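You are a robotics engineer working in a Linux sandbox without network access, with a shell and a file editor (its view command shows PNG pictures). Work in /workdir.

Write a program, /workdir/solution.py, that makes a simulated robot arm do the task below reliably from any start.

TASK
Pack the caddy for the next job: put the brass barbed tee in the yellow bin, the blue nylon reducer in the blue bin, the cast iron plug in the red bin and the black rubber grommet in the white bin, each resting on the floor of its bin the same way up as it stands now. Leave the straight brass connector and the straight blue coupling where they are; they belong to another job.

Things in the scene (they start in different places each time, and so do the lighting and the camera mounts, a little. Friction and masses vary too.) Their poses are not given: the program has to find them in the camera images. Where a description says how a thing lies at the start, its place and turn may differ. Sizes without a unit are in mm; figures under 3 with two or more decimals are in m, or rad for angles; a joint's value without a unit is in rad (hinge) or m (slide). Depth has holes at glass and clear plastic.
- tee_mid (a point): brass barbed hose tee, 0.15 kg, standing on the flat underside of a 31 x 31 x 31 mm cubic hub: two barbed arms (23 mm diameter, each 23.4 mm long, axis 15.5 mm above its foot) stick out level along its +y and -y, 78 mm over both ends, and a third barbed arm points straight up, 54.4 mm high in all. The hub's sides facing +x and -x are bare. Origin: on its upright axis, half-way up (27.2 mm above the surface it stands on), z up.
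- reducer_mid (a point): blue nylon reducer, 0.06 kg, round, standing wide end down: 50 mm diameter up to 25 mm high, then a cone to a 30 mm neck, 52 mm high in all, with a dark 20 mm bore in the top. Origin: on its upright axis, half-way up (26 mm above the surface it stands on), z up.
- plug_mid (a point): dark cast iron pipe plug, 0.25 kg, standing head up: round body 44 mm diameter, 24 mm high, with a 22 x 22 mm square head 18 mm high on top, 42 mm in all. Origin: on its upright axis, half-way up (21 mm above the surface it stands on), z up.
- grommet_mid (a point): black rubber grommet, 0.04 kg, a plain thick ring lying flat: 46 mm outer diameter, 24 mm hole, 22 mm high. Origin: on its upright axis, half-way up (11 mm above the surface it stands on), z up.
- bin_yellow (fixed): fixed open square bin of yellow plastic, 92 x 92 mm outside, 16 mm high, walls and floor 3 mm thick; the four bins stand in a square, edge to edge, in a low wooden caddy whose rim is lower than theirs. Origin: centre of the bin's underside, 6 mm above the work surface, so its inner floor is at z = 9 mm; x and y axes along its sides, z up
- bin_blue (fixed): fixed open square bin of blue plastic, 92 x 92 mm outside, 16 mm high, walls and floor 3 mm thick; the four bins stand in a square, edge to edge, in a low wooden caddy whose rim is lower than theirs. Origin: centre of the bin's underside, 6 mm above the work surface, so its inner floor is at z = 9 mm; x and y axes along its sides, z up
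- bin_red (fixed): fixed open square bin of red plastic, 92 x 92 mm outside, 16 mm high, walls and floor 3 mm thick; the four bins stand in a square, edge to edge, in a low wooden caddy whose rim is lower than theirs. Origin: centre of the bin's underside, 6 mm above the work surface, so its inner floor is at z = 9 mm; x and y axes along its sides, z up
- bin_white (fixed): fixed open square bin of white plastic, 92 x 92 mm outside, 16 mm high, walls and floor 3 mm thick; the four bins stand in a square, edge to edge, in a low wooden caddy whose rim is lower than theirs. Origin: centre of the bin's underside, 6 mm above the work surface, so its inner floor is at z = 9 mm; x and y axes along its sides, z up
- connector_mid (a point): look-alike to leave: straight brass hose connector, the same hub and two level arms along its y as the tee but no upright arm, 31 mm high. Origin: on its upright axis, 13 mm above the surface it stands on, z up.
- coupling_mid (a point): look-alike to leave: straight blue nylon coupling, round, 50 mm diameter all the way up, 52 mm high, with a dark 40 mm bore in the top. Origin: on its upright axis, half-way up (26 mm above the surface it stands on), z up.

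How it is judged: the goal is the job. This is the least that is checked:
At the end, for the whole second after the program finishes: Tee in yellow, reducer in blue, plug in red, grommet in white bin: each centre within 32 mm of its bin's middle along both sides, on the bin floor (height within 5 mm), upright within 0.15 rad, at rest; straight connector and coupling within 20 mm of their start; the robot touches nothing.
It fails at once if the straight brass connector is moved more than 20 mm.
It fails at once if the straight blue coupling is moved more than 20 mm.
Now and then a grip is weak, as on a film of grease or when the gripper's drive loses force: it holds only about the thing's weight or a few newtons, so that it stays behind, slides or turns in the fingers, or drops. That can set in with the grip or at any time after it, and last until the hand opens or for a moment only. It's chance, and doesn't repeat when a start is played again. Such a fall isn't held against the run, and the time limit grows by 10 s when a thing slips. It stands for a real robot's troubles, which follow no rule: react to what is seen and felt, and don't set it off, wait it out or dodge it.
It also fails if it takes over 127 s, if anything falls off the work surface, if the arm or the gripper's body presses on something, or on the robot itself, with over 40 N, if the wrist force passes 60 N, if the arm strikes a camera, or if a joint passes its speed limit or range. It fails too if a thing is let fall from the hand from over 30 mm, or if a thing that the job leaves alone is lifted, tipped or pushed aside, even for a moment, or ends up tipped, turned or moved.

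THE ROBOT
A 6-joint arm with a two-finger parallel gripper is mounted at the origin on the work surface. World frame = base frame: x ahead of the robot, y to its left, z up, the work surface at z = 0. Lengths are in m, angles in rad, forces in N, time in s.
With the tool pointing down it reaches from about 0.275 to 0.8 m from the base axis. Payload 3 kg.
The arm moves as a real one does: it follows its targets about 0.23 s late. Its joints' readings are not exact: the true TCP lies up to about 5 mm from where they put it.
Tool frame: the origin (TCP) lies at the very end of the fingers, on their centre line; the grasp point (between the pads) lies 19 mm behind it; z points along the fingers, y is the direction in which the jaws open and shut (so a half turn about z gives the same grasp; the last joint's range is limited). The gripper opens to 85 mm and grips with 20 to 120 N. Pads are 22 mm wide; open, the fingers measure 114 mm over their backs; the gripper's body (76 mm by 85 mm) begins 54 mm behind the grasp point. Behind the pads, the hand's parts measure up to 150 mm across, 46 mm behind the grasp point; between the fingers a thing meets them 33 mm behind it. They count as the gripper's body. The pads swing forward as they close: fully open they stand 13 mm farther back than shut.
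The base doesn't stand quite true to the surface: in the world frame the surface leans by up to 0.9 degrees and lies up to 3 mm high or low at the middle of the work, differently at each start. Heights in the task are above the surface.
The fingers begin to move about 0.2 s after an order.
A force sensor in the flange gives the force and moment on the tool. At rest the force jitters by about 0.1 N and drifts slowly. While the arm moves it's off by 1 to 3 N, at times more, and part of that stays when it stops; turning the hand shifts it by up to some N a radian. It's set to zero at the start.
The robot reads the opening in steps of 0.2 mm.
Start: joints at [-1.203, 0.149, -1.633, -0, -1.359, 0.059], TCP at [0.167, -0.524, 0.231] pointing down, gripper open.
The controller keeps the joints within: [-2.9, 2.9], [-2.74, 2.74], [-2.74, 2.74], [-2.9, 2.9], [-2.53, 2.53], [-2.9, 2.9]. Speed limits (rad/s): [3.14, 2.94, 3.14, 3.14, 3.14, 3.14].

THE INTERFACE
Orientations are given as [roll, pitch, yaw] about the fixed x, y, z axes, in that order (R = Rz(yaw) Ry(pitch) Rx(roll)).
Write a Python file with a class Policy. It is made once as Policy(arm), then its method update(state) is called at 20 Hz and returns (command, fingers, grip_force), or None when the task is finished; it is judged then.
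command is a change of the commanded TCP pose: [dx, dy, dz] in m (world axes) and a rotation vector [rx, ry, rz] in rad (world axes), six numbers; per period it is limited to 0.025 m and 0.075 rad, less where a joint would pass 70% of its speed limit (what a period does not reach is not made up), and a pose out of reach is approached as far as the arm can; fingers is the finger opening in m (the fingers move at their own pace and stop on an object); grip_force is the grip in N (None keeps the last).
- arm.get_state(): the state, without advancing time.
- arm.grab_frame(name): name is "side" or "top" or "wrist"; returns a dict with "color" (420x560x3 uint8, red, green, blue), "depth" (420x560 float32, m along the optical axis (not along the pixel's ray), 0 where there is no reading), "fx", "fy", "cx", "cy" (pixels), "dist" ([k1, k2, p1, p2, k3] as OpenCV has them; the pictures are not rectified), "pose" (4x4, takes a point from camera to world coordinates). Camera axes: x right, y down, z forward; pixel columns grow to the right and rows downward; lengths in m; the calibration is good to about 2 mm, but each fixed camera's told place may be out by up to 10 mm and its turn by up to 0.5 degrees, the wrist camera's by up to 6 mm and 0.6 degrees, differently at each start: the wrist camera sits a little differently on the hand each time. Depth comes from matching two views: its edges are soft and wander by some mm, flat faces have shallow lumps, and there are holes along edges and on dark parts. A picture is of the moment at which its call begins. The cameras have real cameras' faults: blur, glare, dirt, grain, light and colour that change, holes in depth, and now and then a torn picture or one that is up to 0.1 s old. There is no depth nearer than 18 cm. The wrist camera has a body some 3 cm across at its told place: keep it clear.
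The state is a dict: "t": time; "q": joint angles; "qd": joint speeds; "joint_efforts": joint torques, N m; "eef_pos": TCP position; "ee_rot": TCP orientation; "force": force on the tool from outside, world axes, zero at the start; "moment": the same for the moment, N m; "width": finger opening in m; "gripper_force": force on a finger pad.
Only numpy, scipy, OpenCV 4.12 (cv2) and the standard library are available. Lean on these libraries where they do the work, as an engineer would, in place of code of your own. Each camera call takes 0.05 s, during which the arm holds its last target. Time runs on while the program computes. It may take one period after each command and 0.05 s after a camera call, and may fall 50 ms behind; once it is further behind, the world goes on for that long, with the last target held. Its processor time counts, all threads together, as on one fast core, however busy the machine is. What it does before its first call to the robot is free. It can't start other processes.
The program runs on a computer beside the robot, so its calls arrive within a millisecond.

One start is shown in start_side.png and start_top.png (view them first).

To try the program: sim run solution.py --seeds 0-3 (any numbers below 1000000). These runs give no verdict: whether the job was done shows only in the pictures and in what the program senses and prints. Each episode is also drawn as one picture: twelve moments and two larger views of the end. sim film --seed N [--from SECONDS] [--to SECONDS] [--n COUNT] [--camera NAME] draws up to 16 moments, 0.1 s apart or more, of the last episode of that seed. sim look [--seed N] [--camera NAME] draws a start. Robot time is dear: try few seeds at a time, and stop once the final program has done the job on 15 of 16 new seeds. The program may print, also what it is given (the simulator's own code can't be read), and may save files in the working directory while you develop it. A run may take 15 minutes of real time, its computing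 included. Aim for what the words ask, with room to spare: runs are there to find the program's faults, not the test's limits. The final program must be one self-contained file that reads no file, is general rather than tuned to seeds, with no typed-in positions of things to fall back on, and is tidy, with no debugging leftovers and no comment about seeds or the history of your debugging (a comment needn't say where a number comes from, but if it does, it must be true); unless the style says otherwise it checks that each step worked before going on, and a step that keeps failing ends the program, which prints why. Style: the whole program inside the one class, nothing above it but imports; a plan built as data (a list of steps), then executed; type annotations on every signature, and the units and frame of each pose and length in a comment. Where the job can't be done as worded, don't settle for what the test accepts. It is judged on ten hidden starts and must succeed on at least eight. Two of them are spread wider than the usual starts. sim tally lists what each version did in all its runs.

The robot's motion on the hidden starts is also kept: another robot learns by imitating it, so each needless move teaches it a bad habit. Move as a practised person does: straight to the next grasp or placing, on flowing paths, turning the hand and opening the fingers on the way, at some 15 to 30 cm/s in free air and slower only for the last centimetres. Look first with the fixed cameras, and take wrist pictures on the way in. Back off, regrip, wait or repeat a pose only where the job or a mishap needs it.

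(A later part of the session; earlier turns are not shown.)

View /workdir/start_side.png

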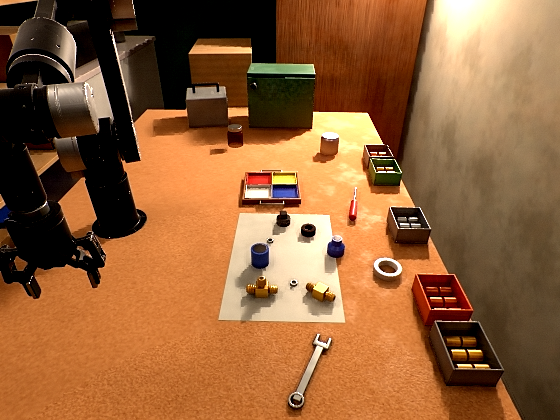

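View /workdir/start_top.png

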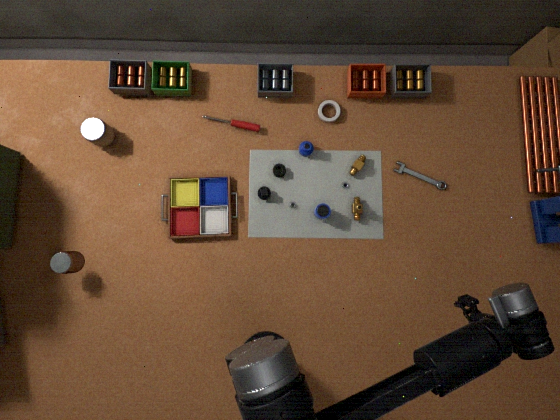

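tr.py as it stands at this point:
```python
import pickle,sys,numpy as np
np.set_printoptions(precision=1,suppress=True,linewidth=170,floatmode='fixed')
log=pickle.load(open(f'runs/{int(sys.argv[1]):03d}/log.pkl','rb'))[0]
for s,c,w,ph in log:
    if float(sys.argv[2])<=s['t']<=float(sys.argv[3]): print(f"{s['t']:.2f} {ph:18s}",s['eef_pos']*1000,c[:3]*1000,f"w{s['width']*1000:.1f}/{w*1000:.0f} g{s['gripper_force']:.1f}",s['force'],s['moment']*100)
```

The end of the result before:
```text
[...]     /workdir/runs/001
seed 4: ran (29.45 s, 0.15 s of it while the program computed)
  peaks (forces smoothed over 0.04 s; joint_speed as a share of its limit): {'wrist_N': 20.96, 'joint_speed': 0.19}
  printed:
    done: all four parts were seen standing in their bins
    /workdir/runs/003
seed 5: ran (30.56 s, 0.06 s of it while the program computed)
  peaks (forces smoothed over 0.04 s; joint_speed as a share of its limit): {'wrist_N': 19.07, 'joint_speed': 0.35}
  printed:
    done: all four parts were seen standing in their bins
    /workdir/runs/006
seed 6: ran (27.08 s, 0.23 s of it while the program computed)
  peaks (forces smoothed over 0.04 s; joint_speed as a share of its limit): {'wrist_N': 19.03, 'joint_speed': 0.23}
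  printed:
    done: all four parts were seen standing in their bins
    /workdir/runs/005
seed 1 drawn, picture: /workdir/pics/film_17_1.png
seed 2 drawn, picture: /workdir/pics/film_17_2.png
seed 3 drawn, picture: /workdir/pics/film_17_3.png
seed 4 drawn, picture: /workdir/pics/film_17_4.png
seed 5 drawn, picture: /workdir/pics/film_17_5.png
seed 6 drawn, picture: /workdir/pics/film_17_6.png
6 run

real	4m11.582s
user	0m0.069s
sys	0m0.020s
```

```bash
cd /workdir; cat runs/004/notes.txt | sed -n 28,80p; python3 tr.py 4 14.5 17.5; cat > ev.py <<'E'
import pickle,sys,numpy as np,itertools
for r in sys.argv[1:]:
    log=pickle.load(open(f'runs/{int(r):03d}/log.pkl','rb'))[0]
    print('run',r)
    for ph,g in itertools.groupby(log,key=lambda l:l[3].replace('_set_down','_carry')):
        g=list(g)
        if ph.startswith('_carry'):
            G=np.array([s['gripper_force'] for s,*_ in g]);W=np.array([s['width'] for s,*_ in g])*1000;T=np.array([s['t'] for s,*_ in g])
            print(f"  {ph:16s} t {T[0]:.1f}-{T[-1]:.1f} g {G.min():.1f}/{np.median(G):.1f} low at {(T[G<15]-T[0]).round(2)[:8]} w {W.min():.1f}-{W.max():.1f} z0 {g[0][0]['eef_pos'][2]*1000:.1f} zmax {max(s['eef_pos'][2] for s,*_ in g)*1000:.0f} zend {g[-1][0]['eef_pos'][2]*1000:.1f} cmd {g[-1][1][2]*1000:.1f} fz {g[-1][0]['force'][2]:.1f}")
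E
python3 ev.py 0 1 2 3 4 5 6; sim tally
```

```bash
cd /workdir; sim film --seed 1 --from 15.6 --to 18.6 --n 16 --camera wrist
```

```text
13.34 _check reducer hand [ 0.5308  0.2261  0.0265 -0.5941] w 0.0659
   13.84 loc reducer [0.5316 0.226  0.0029 0.    ] 0.74 hand [ 0.5369  0.2133  0.1092 -0.5831]
13.89 _grasp plug hand [ 0.5404  0.206   0.1172 -0.5823] w 0.0659
   14.44 loc plug [ 0.652  -0.0406  0.0018  0.    ] 0.63 hand [ 0.5972  0.0779  0.144  -0.575 ]
   14.59 loc plug [ 0.6515 -0.0411  0.0018  0.    ] 0.50 hand [ 0.6118  0.0434  0.144  -0.572 ]
   14.74 loc plug [ 0.6507 -0.0414  0.0006  0.    ] 0.44 hand [ 0.6267  0.009   0.1442 -0.5698]
   14.89 loc plug [ 0.6502 -0.0416  0.0008  0.    ] 0.49 hand [ 0.6394 -0.0185  0.1432 -0.5693]
   15.04 loc plug [ 0.65   -0.0419  0.0009  0.    ] 0.59 hand [ 0.6466 -0.0334  0.134  -0.5705]
   15.19 loc plug [ 0.6499 -0.042   0.0011  0.    ] 0.63 hand [ 0.652  -0.0387  0.1149 -0.5705]
16.14 _carry plug hand [ 0.6507 -0.0421  0.014  -0.5709] w 0.0426
16.64 _find_again plug hand [ 0.6447 -0.042   0.0332 -0.571 ] w 0.0316
   18.19 loc plug [ 0.6439 -0.0334  0.0012  0.    ] inf hand [ 0.6439 -0.0334  0.1697 -0.5715]
18.19 _reach plug hand [ 0.6439 -0.0334  0.1697 -0.5715] w 0.0850
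18.19 _grasp plug hand [ 0.6439 -0.0334  0.1697 -0.5715] w 0.0850
   18.34 loc plug [ 0.645  -0.0445  0.0012  0.    ] 0.57 hand [ 0.644  -0.0333  0.1708 -0.5714]
   18.49 loc plug [ 0.6451 -0.0444  0.0012  0.    ] 0.55 hand [ 0.6441 -0.0333  0.1709 -0.5714]
   18.64 loc plug [ 0.6448 -0.0448  0.0012  0.    ] 0.56 hand [ 0.6471 -0.0333  0.1699 -0.5678]
   18.79 loc plug [ 0.645  -0.0449  0.0012  0.    ] 0.57 hand [ 0.6465 -0.0333  0.1555 -0.5566]
   18.94 loc plug [ 0.6449 -0.0449  0.0012  0.    ] 0.59 hand [ 0.6459 -0.036   0.1366 -0.548 ]
   19.09 loc plug [ 0.6444 -0.0448  0.0012  0.    ] 0.62 hand [ 0.6459 -0.0411  0.1131 -0.5494]
20.04 _carry plug hand [ 0.6452 -0.0451  0.0139 -0.5518] w 0.0426
21.94 _set_down plug hand [ 0.4797  0.2141  0.0993 -0.5925] w 0.0426
23.29 _release plug hand [ 0.4228  0.2984  0.0259 -0.5947] w 0.0426
23.54 _reach tee hand [ 0.4227  0.2985  0.0256 -0.5947] w 0.0485
23.69 _check plug hand [ 0.4224  0.2982  0.0258 -0.5946] w 0.0600
   24.19 loc plug [0.4223 0.2984 0.0029 0.    ] 0.79 hand [ 0.4213  0.2816  0.1056 -0.5476]
24.24 _grasp tee hand [ 0.4239  0.2749  0.1154 -0.5343] w 0.0600
   25.79 loc tee [ 0.4895 -0.2747  0.0026  0.4434] 0.98 hand [ 0.4715 -0.1299  0.1404  0.1781]
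   25.94 loc tee [ 0.4887 -0.2746  0.0026  0.4472] 0.84 hand [ 0.4757 -0.167   0.1405  0.2436]
   26.09 loc tee [ 0.4883 -0.2749  0.0028  0.4385] 0.66 hand [ 0.4805 -0.2051  0.1409  0.3109]
   26.24 loc tee [ 0.4874 -0.2749  0.0029  0.4516] 0.60 hand [ 0.4852 -0.2384  0.1404  0.3732]
   26.39 loc tee [ 0.4874 -0.2747  0.0031  0.4638] 0.53 hand [ 0.4875 -0.2576  0.1345  0.419 ]
   26.54 loc tee [ 0.487  -0.2746  0.0032  0.4676] 0.55 hand [ 0.4903 -0.2676  0.1162  0.4397]
27.49 _carry tee hand [ 0.4878 -0.2751  0.0158  0.4609] w 0.0305
29.54 _set_down tee hand [0.4444 0.1167 0.0577 0.8766] w 0.0305
30.79 _release tee hand [0.44   0.2094 0.0255 0.9726] w 0.0305
31.04 _check tee hand [0.4401 0.2095 0.0253 0.9727] w 0.0365
   31.69 loc tee [0.4402 0.2089 0.0029 1.0068] 0.72 hand [0.4385 0.2087 0.105  0.9727]
14.54 _grasp plug        [607.0  54.8 143.9] [637.7 -28.2 136.9] w64.0/64 g0.0 [1.8 4.0 0.2] [3.6 0.1 6.3]
14.64 _grasp plug        [617.0  31.5 144.2] [641.5 -34.5 136.8] w64.0/64 g0.0 [1.8 2.9 1.1] [-1.1 -2.6  5.5]
14.69 _grasp plug        [621.9  20.2 144.2] [648.7 -40.0 135.1] w64.0/64 g0.0 [ 1.9  2.7 -0.0] [ 3.6 -0.7  5.0]
14.79 _grasp plug        [631.4  -1.6 144.2] [650.8 -40.6 131.4] w64.0/64 g0.0 [2.8 1.8 0.3] [-1.1 -2.9  6.0]
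14.84 _grasp plug        [635.5 -10.7 144.0] [651.5 -41.0 116.6] w64.0/64 g0.0 [1.8 3.2 0.8] [ 0.5 -0.4  6.5]
14.94 _grasp plug        [643.0 -24.9 141.4] [651.3 -41.1 106.9] w64.0/64 g0.0 [1.5 2.1 0.1] [-2.0 -1.9  5.6]
14.99 _grasp plug        [645.8 -29.8 138.6] [650.9 -41.3  87.0] w64.0/64 g0.0 [2.5 2.3 1.2] [-1.8 -4.6  4.6]
15.09 _grasp plug        [647.0 -35.8 127.6] [650.7 -41.4  77.1] w64.0/64 g0.0 [1.1 1.8 0.9] [-0.4  3.1  4.6]
15.14 _grasp plug        [649.0 -37.6 121.4] [650.4 -41.6  57.2] w64.0/64 g0.0 [1.6 2.3 0.3] [1.7 2.1 5.0]
15.24 _grasp plug        [654.0 -39.6 107.1] [650.3 -41.7  47.2] w64.0/64 g0.0 [2.8 3.1 0.2] [ 2.1 -4.8  5.5]
15.29 _grasp plug        [654.0 -40.2  98.1] [650.2 -41.7  37.3] w64.0/64 g0.0 [1.5 3.0 0.6] [ 0.8 -1.9  5.0]
15.34 _grasp plug        [653.4 -40.6  88.1] [650.1 -41.8  28.0] w64.0/64 g0.0 [ 2.1  2.4 -0.0] [ 1.5 -0.8  6.4]
15.39 _grasp plug        [653.1 -40.9  77.6] [650.1 -41.8  20.5] w64.0/64 g0.0 [1.8 2.7 0.6] [ 2.1 -0.5  4.7]
15.44 _grasp plug        [652.9 -41.1  67.0] [650.1 -41.8  15.5] w64.0/64 g0.0 [2.3 2.4 1.1] [ 1.3 -0.9  5.8]
15.49 _grasp plug        [652.8 -41.2  56.6] [650.1 -41.8  13.0] w64.0/64 g0.0 [ 1.9  2.5 -0.0] [ 2.7 -1.1  5.2]
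15.54 _grasp plug        [652.6 -41.4  46.9] [650.1 -41.8  12.2] w64.0/64 g0.0 [ 1.7  2.9 -0.4] [ 2.5 -1.1  5.3]
15.59 _grasp plug        [652.3 -41.5  38.1] [650.1 -41.8  12.2] w64.0/64 g0.0 [ 1.3  2.7 -0.5] [ 1.5 -1.1  4.7]
15.64 _grasp plug        [651.8 -41.6  30.6] [650.1 -41.8  12.2] w64.0/64 g0.0 [ 1.3  2.6 -0.9] [ 1.2 -1.3  6.0]
15.69 _grasp plug        [651.2 -41.7  24.7] [650.1 -41.8  12.2] w64.0/64 g0.0 [ 1.9  2.9 -1.0] [ 2.2 -1.7  5.2]
15.74 _grasp plug        [650.7 -41.8  20.5] [650.1 -41.8  12.2] w64.0/0 g0.0 [ 1.4  3.7 -0.7] [ 2.8 -0.3  5.3]
15.79 _grasp plug        [650.5 -41.8  17.9] [650.1 -41.8  12.2] w64.0/0 g0.0 [ 1.9  2.8 -0.5] [ 2.4 -1.1  4.5]
15.84 _grasp plug        [650.5 -41.9  16.3] [650.1 -41.8  12.2] w64.0/0 g0.0 [ 1.5  2.4 -0.4] [ 1.9 -1.3  4.5]
15.89 _grasp plug        [650.6 -41.9  15.4] [650.1 -41.8  12.2] w64.0/0 g0.0 [ 1.2  2.8 -0.5] [ 2.2 -0.6  3.6]
15.94 _grasp plug        [650.7 -42.0  14.9] [650.1 -41.8  12.2] w64.0/0 g0.0 [1.7 2.7 0.3] [ 1.5 -1.6  5.2]
15.99 _grasp plug        [650.7 -42.0  14.5] [650.1 -41.8  12.2] w58.1/0 g0.0 [1.4 2.4 0.0] [ 1.3 -1.4  5.2]
16.04 _grasp plug        [650.7 -42.0  14.1] [650.1 -41.8  12.2] w50.9/0 g0.0 [0.9 2.6 0.0] [ 1.7 -0.9  4.1]
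16.09 _grasp plug        [650.6 -42.1  13.9] [650.1 -41.8  12.2] w43.5/0 g6.2 [-1.5  1.8  6.8] [28.1  5.4  5.1]
16.14 _carry plug        [650.7 -42.1  14.0] [650.1 -41.8  12.4] w42.6/0 g25.4 [ 0.6  4.0 13.1] [32.2 20.9  4.1]
16.19 _carry plug        [650.7 -42.0  14.0] [650.1 -41.8  13.9] w42.6/0 g25.5 [ 0.9  3.3 14.2] [16.5 19.5  6.1]
16.24 _carry plug        [650.7 -42.1  14.0] [650.1 -41.8  17.7] w42.6/0 g25.5 [ 0.4  3.5 14.4] [19.0 19.5  4.0]
16.29 _carry plug        [650.7 -42.1  14.0] [650.1 -41.8  23.9] w42.6/0 g25.5 [ 0.7  3.7 14.2] [21.3 19.9  4.8]
16.34 _carry plug        [650.7 -42.1  14.0] [650.1 -41.8  32.4] w42.6/0 g25.5 [ 0.8  3.5 13.9] [22.3 18.9  4.6]
16.39 _carry plug        [650.6 -42.1  13.8] [650.0 -41.8  42.2] w42.6/0 g26.3 [2.7 4.1 2.2] [ 23.8 -26.3   3.6]
16.44 _carry plug        [650.5 -42.1  13.8] [649.7 -41.4  52.2] w42.6/0 g26.2 [ 2.5  2.8 -0.8] [  2.5 -17.5   4.4]
16.49 _carry plug        [649.5 -42.1  14.8] [648.9 -40.0  62.2] w42.6/0 g25.6 [ 2.1  3.1 -2.6] [  2.9 -12.1   6.0]
16.54 _carry plug        [647.4 -42.0  18.4] [647.1 -37.4  72.1] w42.2/0 g25.6 [ 1.6  2.8 -2.9] [ 3.2 -4.6  5.5]
16.59 _carry plug        [645.5 -41.9  24.7] [644.2 -33.1  81.1] w39.4/0 g0.0 [ 0.4 -0.4  0.7] [-26.3   9.6   6.0]
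16.64 _find_again plug   [644.7 -42.0  33.2] [644.2 -33.1  57.1] w31.6/85 g0.3 [ 2.8  2.0 -0.8] [-8.6 -0.4  4.8]
16.69 _find_again plug   [644.7 -42.1  43.4] [644.2 -33.1  33.2] w23.5/85 g0.4 [ 2.4  1.7 -0.6] [-10.5   5.0   4.7]
16.74 _find_again plug   [645.3 -42.0  53.6] [644.2 -33.1  33.2] w15.5/85 g0.0 [2.0 3.5 1.6] [1.9 0.2 5.2]
16.79 _find_again plug   [646.7 -41.8  59.9] [644.2 -33.1  33.2] w7.4/85 g0.0 [2.0 2.2 2.0] [-0.3 -5.5  4.6]
16.84 _find_again plug   [647.6 -40.8  60.5] [644.2 -33.1  33.4] w0.6/85 g0.0 [ 1.0  3.0 -1.0] [1.2 5.5 6.8]
16.89 _find_again plug   [649.4 -39.5  58.5] [644.2 -33.1  34.9] w6.6/85 g0.0 [2.2 2.4 0.6] [ 2.4 -1.0  4.1]
16.94 _find_again plug   [649.9 -38.1  54.0] [644.2 -33.1  38.6] w14.0/85 g0.0 [2.3 2.8 1.2] [ 1.0 -4.0  5.2]
16.99 _find_again plug   [648.7 -36.9  48.7] [644.2 -33.1  44.9] w21.4/85 g0.0 [1.9 2.7 0.4] [ 1.9 -1.8  5.3]
17.04 _find_again plug   [646.8 -36.0  44.1] [644.2 -33.1  53.4] w28.8/85 g0.0 [ 1.6  2.8 -0.4] [ 2.0 -0.0  5.2]
17.09 _find_again plug   [645.9 -35.2  42.1] [644.2 -33.1  63.2] w36.5/85 g7.4 [ 4.4  5.4 14.5] [ 24.3 -32.9   7.4]
17.14 _find_again plug   [645.9 -34.5  41.9] [644.2 -33.1  73.2] w43.9/85 g2.3 [2.9 4.6 4.9] [ 19.1 -18.6   6.3]
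17.19 _find_again plug   [645.6 -34.2  41.8] [644.2 -33.1  83.2] w51.3/85 g0.0 [ 2.4  3.7 -0.7] [ 1.8 -4.1  5.2]
17.24 _find_again plug   [643.9 -34.1  43.3] [644.2 -33.1  93.2] w58.7/85 g0.0 [ 2.4  2.6 -1.6] [ 2.5 -2.8  6.0]
17.29 _find_again plug   [641.2 -34.0  47.4] [644.2 -33.1 103.2] w65.9/85 g0.0 [ 2.1  2.1 -1.5] [ 1.8 -1.3  4.9]
17.34 _find_again plug   [639.4 -33.9  54.3] [644.2 -33.1 113.2] w72.9/85 g0.0 [ 1.3  2.1 -3.2] [3.6 3.0 5.9]
17.39 _find_again plug   [639.8 -33.8  63.9] [644.2 -33.1 123.2] w79.5/85 g0.0 [ 1.5  2.0 -1.5] [1.4 0.6 6.1]
17.44 _find_again plug   [641.3 -33.7  74.9] [644.2 -33.1 133.2] w84.6/85 g0.0 [ 1.8  2.9 -0.0] [ 3.3 -1.8  5.8]
17.49 _find_again plug   [642.5 -33.6  85.8] [644.2 -33.1 143.2] w85.0/85 g0.0 [ 2.4  2.3 -0.1] [ 1.7 -3.2  5.0]
run 0
  _carry reducer   t 4.3-8.2 g 6.0/29.8 low at [0.25 0.3  0.35] w 48.3-49.2 z0 15.1 zmax 106 zend 32.2 cmd 25.8 fz -0.4
  _carry grommet   t 18.0-19.8 g 22.7/25.5 low at [] w 43.9-44.3 z0 17.1 zmax 63 zend 27.8 cmd 25.8 fz 1.8
  _carry plug      t 23.5-26.4 g 25.7/25.9 low at [] w 42.6-42.8 z0 17.2 zmax 103 zend 29.3 cmd 25.8 fz -3.1
  _carry tee       t 30.9-34.1 g 23.0/25.2 low at [] w 30.5-30.5 z0 14.8 zmax 65 zend 27.6 cmd 25.8 fz 2.7
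run 1
  _carry plug      t 3.4-7.7 g 25.2/25.7 low at [] w 42.6-42.8 z0 9.5 zmax 90 zend 23.8 cmd 21.8 fz -2.6
  _carry grommet   t 11.5-14.7 g 22.9/25.5 low at [] w 43.5-43.9 z0 12.9 zmax 55 zend 22.3 cmd 20.7 fz 2.3
  _carry reducer   t 18.8-22.1 g 24.6/25.9 low at [] w 48.5-48.8 z0 15.5 zmax 91 zend 21.9 cmd 20.9 fz -1.5
  _carry tee       t 25.2-27.4 g 22.5/25.0 low at [] w 30.5-30.5 z0 14.7 zmax 55 zend 22.9 cmd 21.9 fz -2.4
run 2
  _carry grommet   t 4.5-7.9 g 22.7/25.5 low at [] w 43.5-43.9 z0 13.8 zmax 101 zend 26.6 cmd 24.9 fz 4.3
  _carry plug      t 10.9-13.5 g 24.7/25.8 low at [] w 42.6-42.6 z0 14.7 zmax 74 zend 28.2 cmd 26.4 fz 0.0
  _carry reducer   t 16.7-18.7 g 23.9/25.9 low at [] w 48.5-48.5 z0 16.0 zmax 58 zend 26.8 cmd 25.3 fz 3.7
  _carry tee       t 23.1-27.2 g 22.3/24.8 low at [] w 30.5-30.5 z0 10.6 zmax 91 zend 27.9 cmd 25.9 fz -1.1
run 3
  _carry plug      t 3.9-7.7 g 24.7/25.9 low at [] w 42.6-42.8 z0 17.4 zmax 99 zend 25.1 cmd 23.9 fz 1.5
  _carry reducer   t 11.1-13.8 g 23.7/26.0 low at [] w 48.5-48.8 z0 16.5 zmax 92 zend 25.9 cmd 24.6 fz -0.5
  _carry grommet   t 17.6-20.6 g 2.6/25.5 low at [1.05 1.1 ] w 43.5-44.7 z0 15.7 zmax 88 zend 27.1 cmd 23.5 fz -0.2
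  _carry tee       t 24.0-26.9 g 23.2/25.0 low at [] w 30.5-30.5 z0 16.2 zmax 97 zend 26.8 cmd 24.2 fz -1.5
run 4
  _carry grommet   t 3.9-7.4 g 23.0/25.5 low at [] w 43.5-43.7 z0 16.2 zmax 99 zend 25.1 cmd 23.8 fz 0.1
  _carry reducer   t 10.8-12.9 g 3.1/29.2 low at [0.25 0.3  0.35] w 48.1-49.2 z0 14.9 zmax 61 zend 26.7 cmd 23.1 fz -0.9
  _carry plug      t 16.1-16.6 g 0.0/25.5 low at [0.45] w 39.4-42.6 z0 14.0 zmax 25 zend 24.7 cmd 81.1 fz 0.7
  _carry plug      t 20.0-23.2 g 25.2/25.9 low at [] w 42.6-42.6 z0 13.9 zmax 99 zend 26.0 cmd 24.9 fz -2.4
  _carry tee       t 27.5-30.7 g 22.3/24.8 low at [] w 30.5-30.5 z0 15.8 zmax 58 zend 25.6 cmd 23.9 fz -1.1
run 5
  _carry grommet   t 4.4-7.1 g 22.7/25.5 low at [] w 44.1-44.3 z0 16.0 zmax 95 zend 26.8 cmd 25.7 fz -0.2
  _carry plug      t 9.8-11.9 g 25.0/25.9 low at [] w 42.8-42.8 z0 15.1 zmax 62 zend 27.1 cmd 25.1 fz -2.1
  _carry reducer   t 14.7-17.3 g 25.3/25.9 low at [] w 48.5-48.5 z0 14.1 zmax 89 zend 25.9 cmd 24.8 fz -0.6
  _carry tee       t 21.1-24.5 g 23.1/25.3 low at [] w 30.5-30.5 z0 14.0 zmax 90 zend 26.6 cmd 25.5 fz -1.3
run 6
  _carry grommet   t 3.7-8.0 g 23.8/25.5 low at [] w 43.5-43.7 z0 11.4 zmax 103 zend 27.8 cmd 26.1 fz -0.0
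  _carry reducer   t 11.7-14.7 g 2.7/28.7 low at [0.25 0.3  0.35] w 48.1-49.2 z0 13.1 zmax 74 zend 31.5 cmd 27.2 fz -0.2
  _carry plug      t 18.1-20.5 g 24.6/25.9 low at [] w 42.6-42.6 z0 14.9 zmax 63 zend 28.2 cmd 26.2 fz -3.0
  _carry tee       t 24.3-28.0 g 21.6/25.0 low at [] w 30.5-30.5 z0 12.6 zmax 97 zend 30.2 cmd 27.3 fz -1.5
version 1, cap.py: 8 runs, on seeds 0-7; peak wrist force 0 N, highest fall 0 mm, largest shift of a thing to be left alone 0 mm
version 2, ex.py: 2 runs, on seeds 0,5; peak wrist force 46 N, highest fall 0 mm, largest shift of a thing to be left alone 0 mm
version 3, dev.py: 7 runs, on seeds 0-6; peak wrist force 31 N, highest fall 0 mm, largest shift of a thing to be left alone 0 mm
The program as it stands hasn't run.
```

```text
picture: /workdir/pics/part_0_1.png
```

View /workdir/pics/part_0_1.png

```bash
cd /workdir; python3 tr.py 4 10.6 11.5; echo; python3 tr.py 3 18.4 19.0; grep -h loc runs/00[1-6]/notes.txt | awk '{n=$3; for(i=1;i<=NF;i++) if($i=="hand") print n,$(i-1)}' | sort | uniq -c | awk '$3=="inf"||$3>0.78'; python3 - <<'E'
import cv2,numpy as np
cv2.imwrite('a.png',np.vstack([np.hstack([cv2.imread(f'pics/film_17_{k}.png')[675:,:600] for k in r]) for r in((1,2,3),(4,5,6))]))
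E
```

View /workdir/a.png

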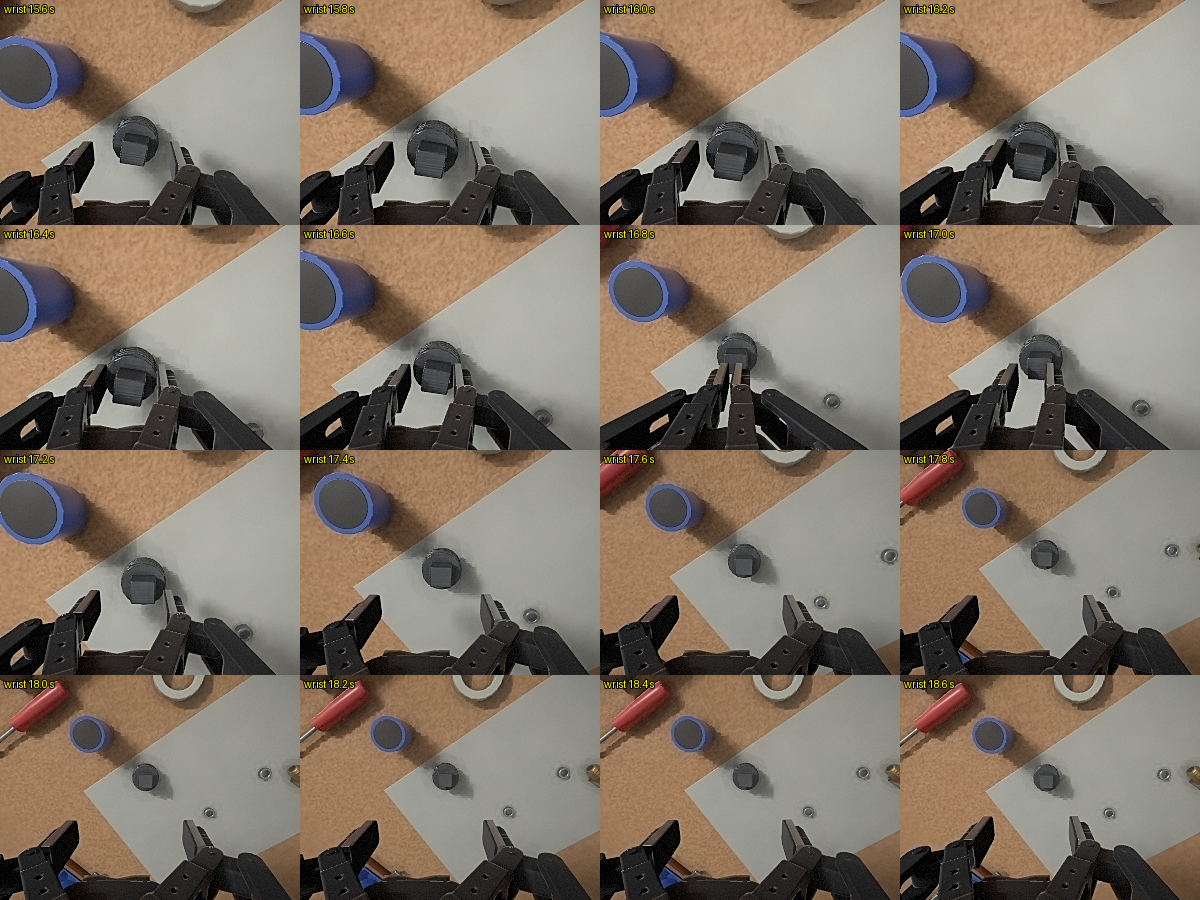

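```text
10.64 _grasp reducer     [550.5   2.1  15.5] [549.6   2.2  13.0] w64.2/0 g0.0 [ 2.0  2.4 -0.2] [ 2.2 -1.0  6.6]
10.69 _grasp reducer     [550.4   2.1  15.1] [549.6   2.2  13.0] w57.0/0 g0.0 [ 1.9  2.6 -0.1] [ 1.9 -1.3  4.8]
10.74 _grasp reducer     [550.3   2.0  14.8] [549.6   2.2  13.0] w49.6/0 g4.7 [3.3 4.9 3.9] [ 52.7 -26.5   2.9]
10.79 _carry reducer     [550.4   2.0  14.9] [549.6   2.2  13.2] w48.5/0 g23.8 [-0.2  3.5 19.2] [23.9 44.0  4.1]
10.84 _carry reducer     [550.4   2.0  14.9] [549.6   2.2  14.7] w48.5/0 g23.8 [-0.2  3.6 19.6] [27.0 43.6  3.5]
10.89 _carry reducer     [550.4   2.1  14.9] [549.6   2.3  18.5] w48.5/0 g23.8 [-0.2  4.0 19.7] [28.6 43.2  4.2]
10.94 _carry reducer     [550.2   2.0  14.7] [549.5   3.0  24.7] w48.3/0 g25.4 [1.5 3.0 0.9] [3.0 2.8 4.1]
10.99 _carry reducer     [550.2   2.0  14.6] [549.4   5.0  33.2] w48.3/0 g26.2 [2.2 3.0 0.8] [ 6.9 -2.1  5.4]
11.04 _carry reducer     [550.2   2.0  14.6] [549.0   8.7  41.9] w49.2/0 g5.1 [ 2.0  2.7 -0.3] [ 2.6 -2.2  6.6]
11.09 _carry reducer     [550.0   2.0  14.7] [548.6  14.4  48.9] w49.2/0 g3.4 [ 2.2  2.7 -1.0] [ 3.0 -4.7  5.2]
11.14 _carry reducer     [548.7   1.9  16.4] [547.9  22.2  53.4] w49.2/0 g3.1 [ 2.4  2.7 -1.8] [ 4.6 -4.7  4.5]
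11.19 _carry reducer     [546.7   1.8  20.6] [547.0  31.9  55.4] w48.1/0 g29.2 [ 1.5  2.7 -1.2] [ 0.3 -1.8  6.0]
11.24 _carry reducer     [545.2   2.7  26.4] [546.1  43.4  55.9] w48.1/0 g29.2 [ 1.6  2.3 -1.5] [-4.1  0.1  4.3]
11.29 _carry reducer     [544.5   5.9  32.9] [545.0  56.1  55.9] w48.1/0 g29.2 [ 1.6  1.5 -1.1] [-5.2  3.2  4.5]
11.34 _carry reducer     [544.7  11.3  39.3] [543.8  69.4  55.9] w48.1/0 g29.2 [ 1.3  2.8 -0.6] [-4.1  0.2  6.3]
11.39 _carry reducer     [545.5  19.0  45.0] [542.6  82.9  55.9] w48.1/0 g29.2 [ 2.4  1.2 -0.8] [-4.3 -2.5  5.6]
11.44 _carry reducer     [546.1  28.4  49.1] [541.5  96.3  55.9] w48.1/0 g29.2 [ 1.9  1.0 -0.4] [-0.7 -3.6  4.0]
11.49 _carry reducer     [545.9  38.9  51.7] [540.3 109.8  55.9] w48.1/0 g29.2 [ 2.2  1.8 -0.8] [-0.9 -3.2  5.3]

18.40 _carry grommet     [ 683.8 -132.8   82.4] [663.5 -63.4  85.0] w43.9/0 g25.5 [ 0.5 -1.3  0.8] [-4.1 -5.4  0.6]
18.45 _carry grommet     [ 679.7 -120.9   83.7] [660.1 -50.4  85.0] w43.9/0 g25.5 [ 0.2 -0.5  0.4] [-2.3 -4.1 -0.2]
18.50 _carry grommet     [ 675.2 -108.5   84.4] [656.6 -37.3  85.0] w43.9/0 g25.5 [ 0.8 -1.0 -0.6] [-2.5 -5.4  0.2]
18.55 _carry grommet     [670.9 -96.1  85.1] [653.2 -24.3  85.0] w43.9/0 g25.5 [-0.2 -1.4  0.0] [-3.0  0.5  1.7]
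18.60 _carry grommet     [667.6 -83.5  85.7] [649.7 -11.3  85.0] w43.5/0 g29.2 [ 0.6 -0.7 -0.1] [-4.1 -4.3 -0.0]
18.65 _carry grommet     [664.6 -70.9  86.1] [646.2   1.8  85.0] w44.5/0 g8.2 [ 0.5 -0.7  0.2] [-1.2 -3.5  1.7]
18.70 _carry grommet     [661.3 -58.1  86.5] [642.8  14.8  85.0] w44.7/0 g2.6 [ 0.6 -0.5  0.1] [-1.0 -5.9  1.4]
18.75 _carry grommet     [657.9 -45.3  86.7] [639.3  27.9  85.0] w43.5/0 g25.5 [ 1.1 -0.8  0.5] [-0.4 -2.4  1.3]
18.80 _carry grommet     [654.5 -32.4  86.8] [635.8  40.9  85.0] w43.5/0 g25.5 [ 1.3 -1.4 -0.7] [-1.8 -4.4  0.6]
18.85 _carry grommet     [651.1 -19.4  86.9] [632.4  54.0  85.0] w43.5/0 g25.5 [ 1.6 -1.0 -1.5] [-2.0 -6.1  1.0]
18.90 _carry grommet     [647.6  -6.5  87.0] [628.9  67.0  85.0] w43.5/0 g25.5 [ 0.4 -1.6  0.3] [-2.8 -5.4  1.9]
18.95 _carry grommet     [644.2   6.5  87.0] [625.4  80.1  85.0] w43.5/0 g25.5 [ 1.7 -1.1 -0.4] [-0.1 -5.0 -0.4]
19.00 _carry grommet     [640.8  19.5  87.1] [622.0  93.1  85.0] w43.5/0 g25.5 [ 1.2 -0.7  0.7] [-2.0 -2.7  0.7]
     10 caddy inf
      1 plug 0.79
      1 plug 0.81
      1 plug inf
      1 reducer 0.83
      1 tee 0.80
      1 tee 0.81
      1 tee 0.84
      1 tee 0.89
      1 tee 0.93
      2 tee 0.98
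```

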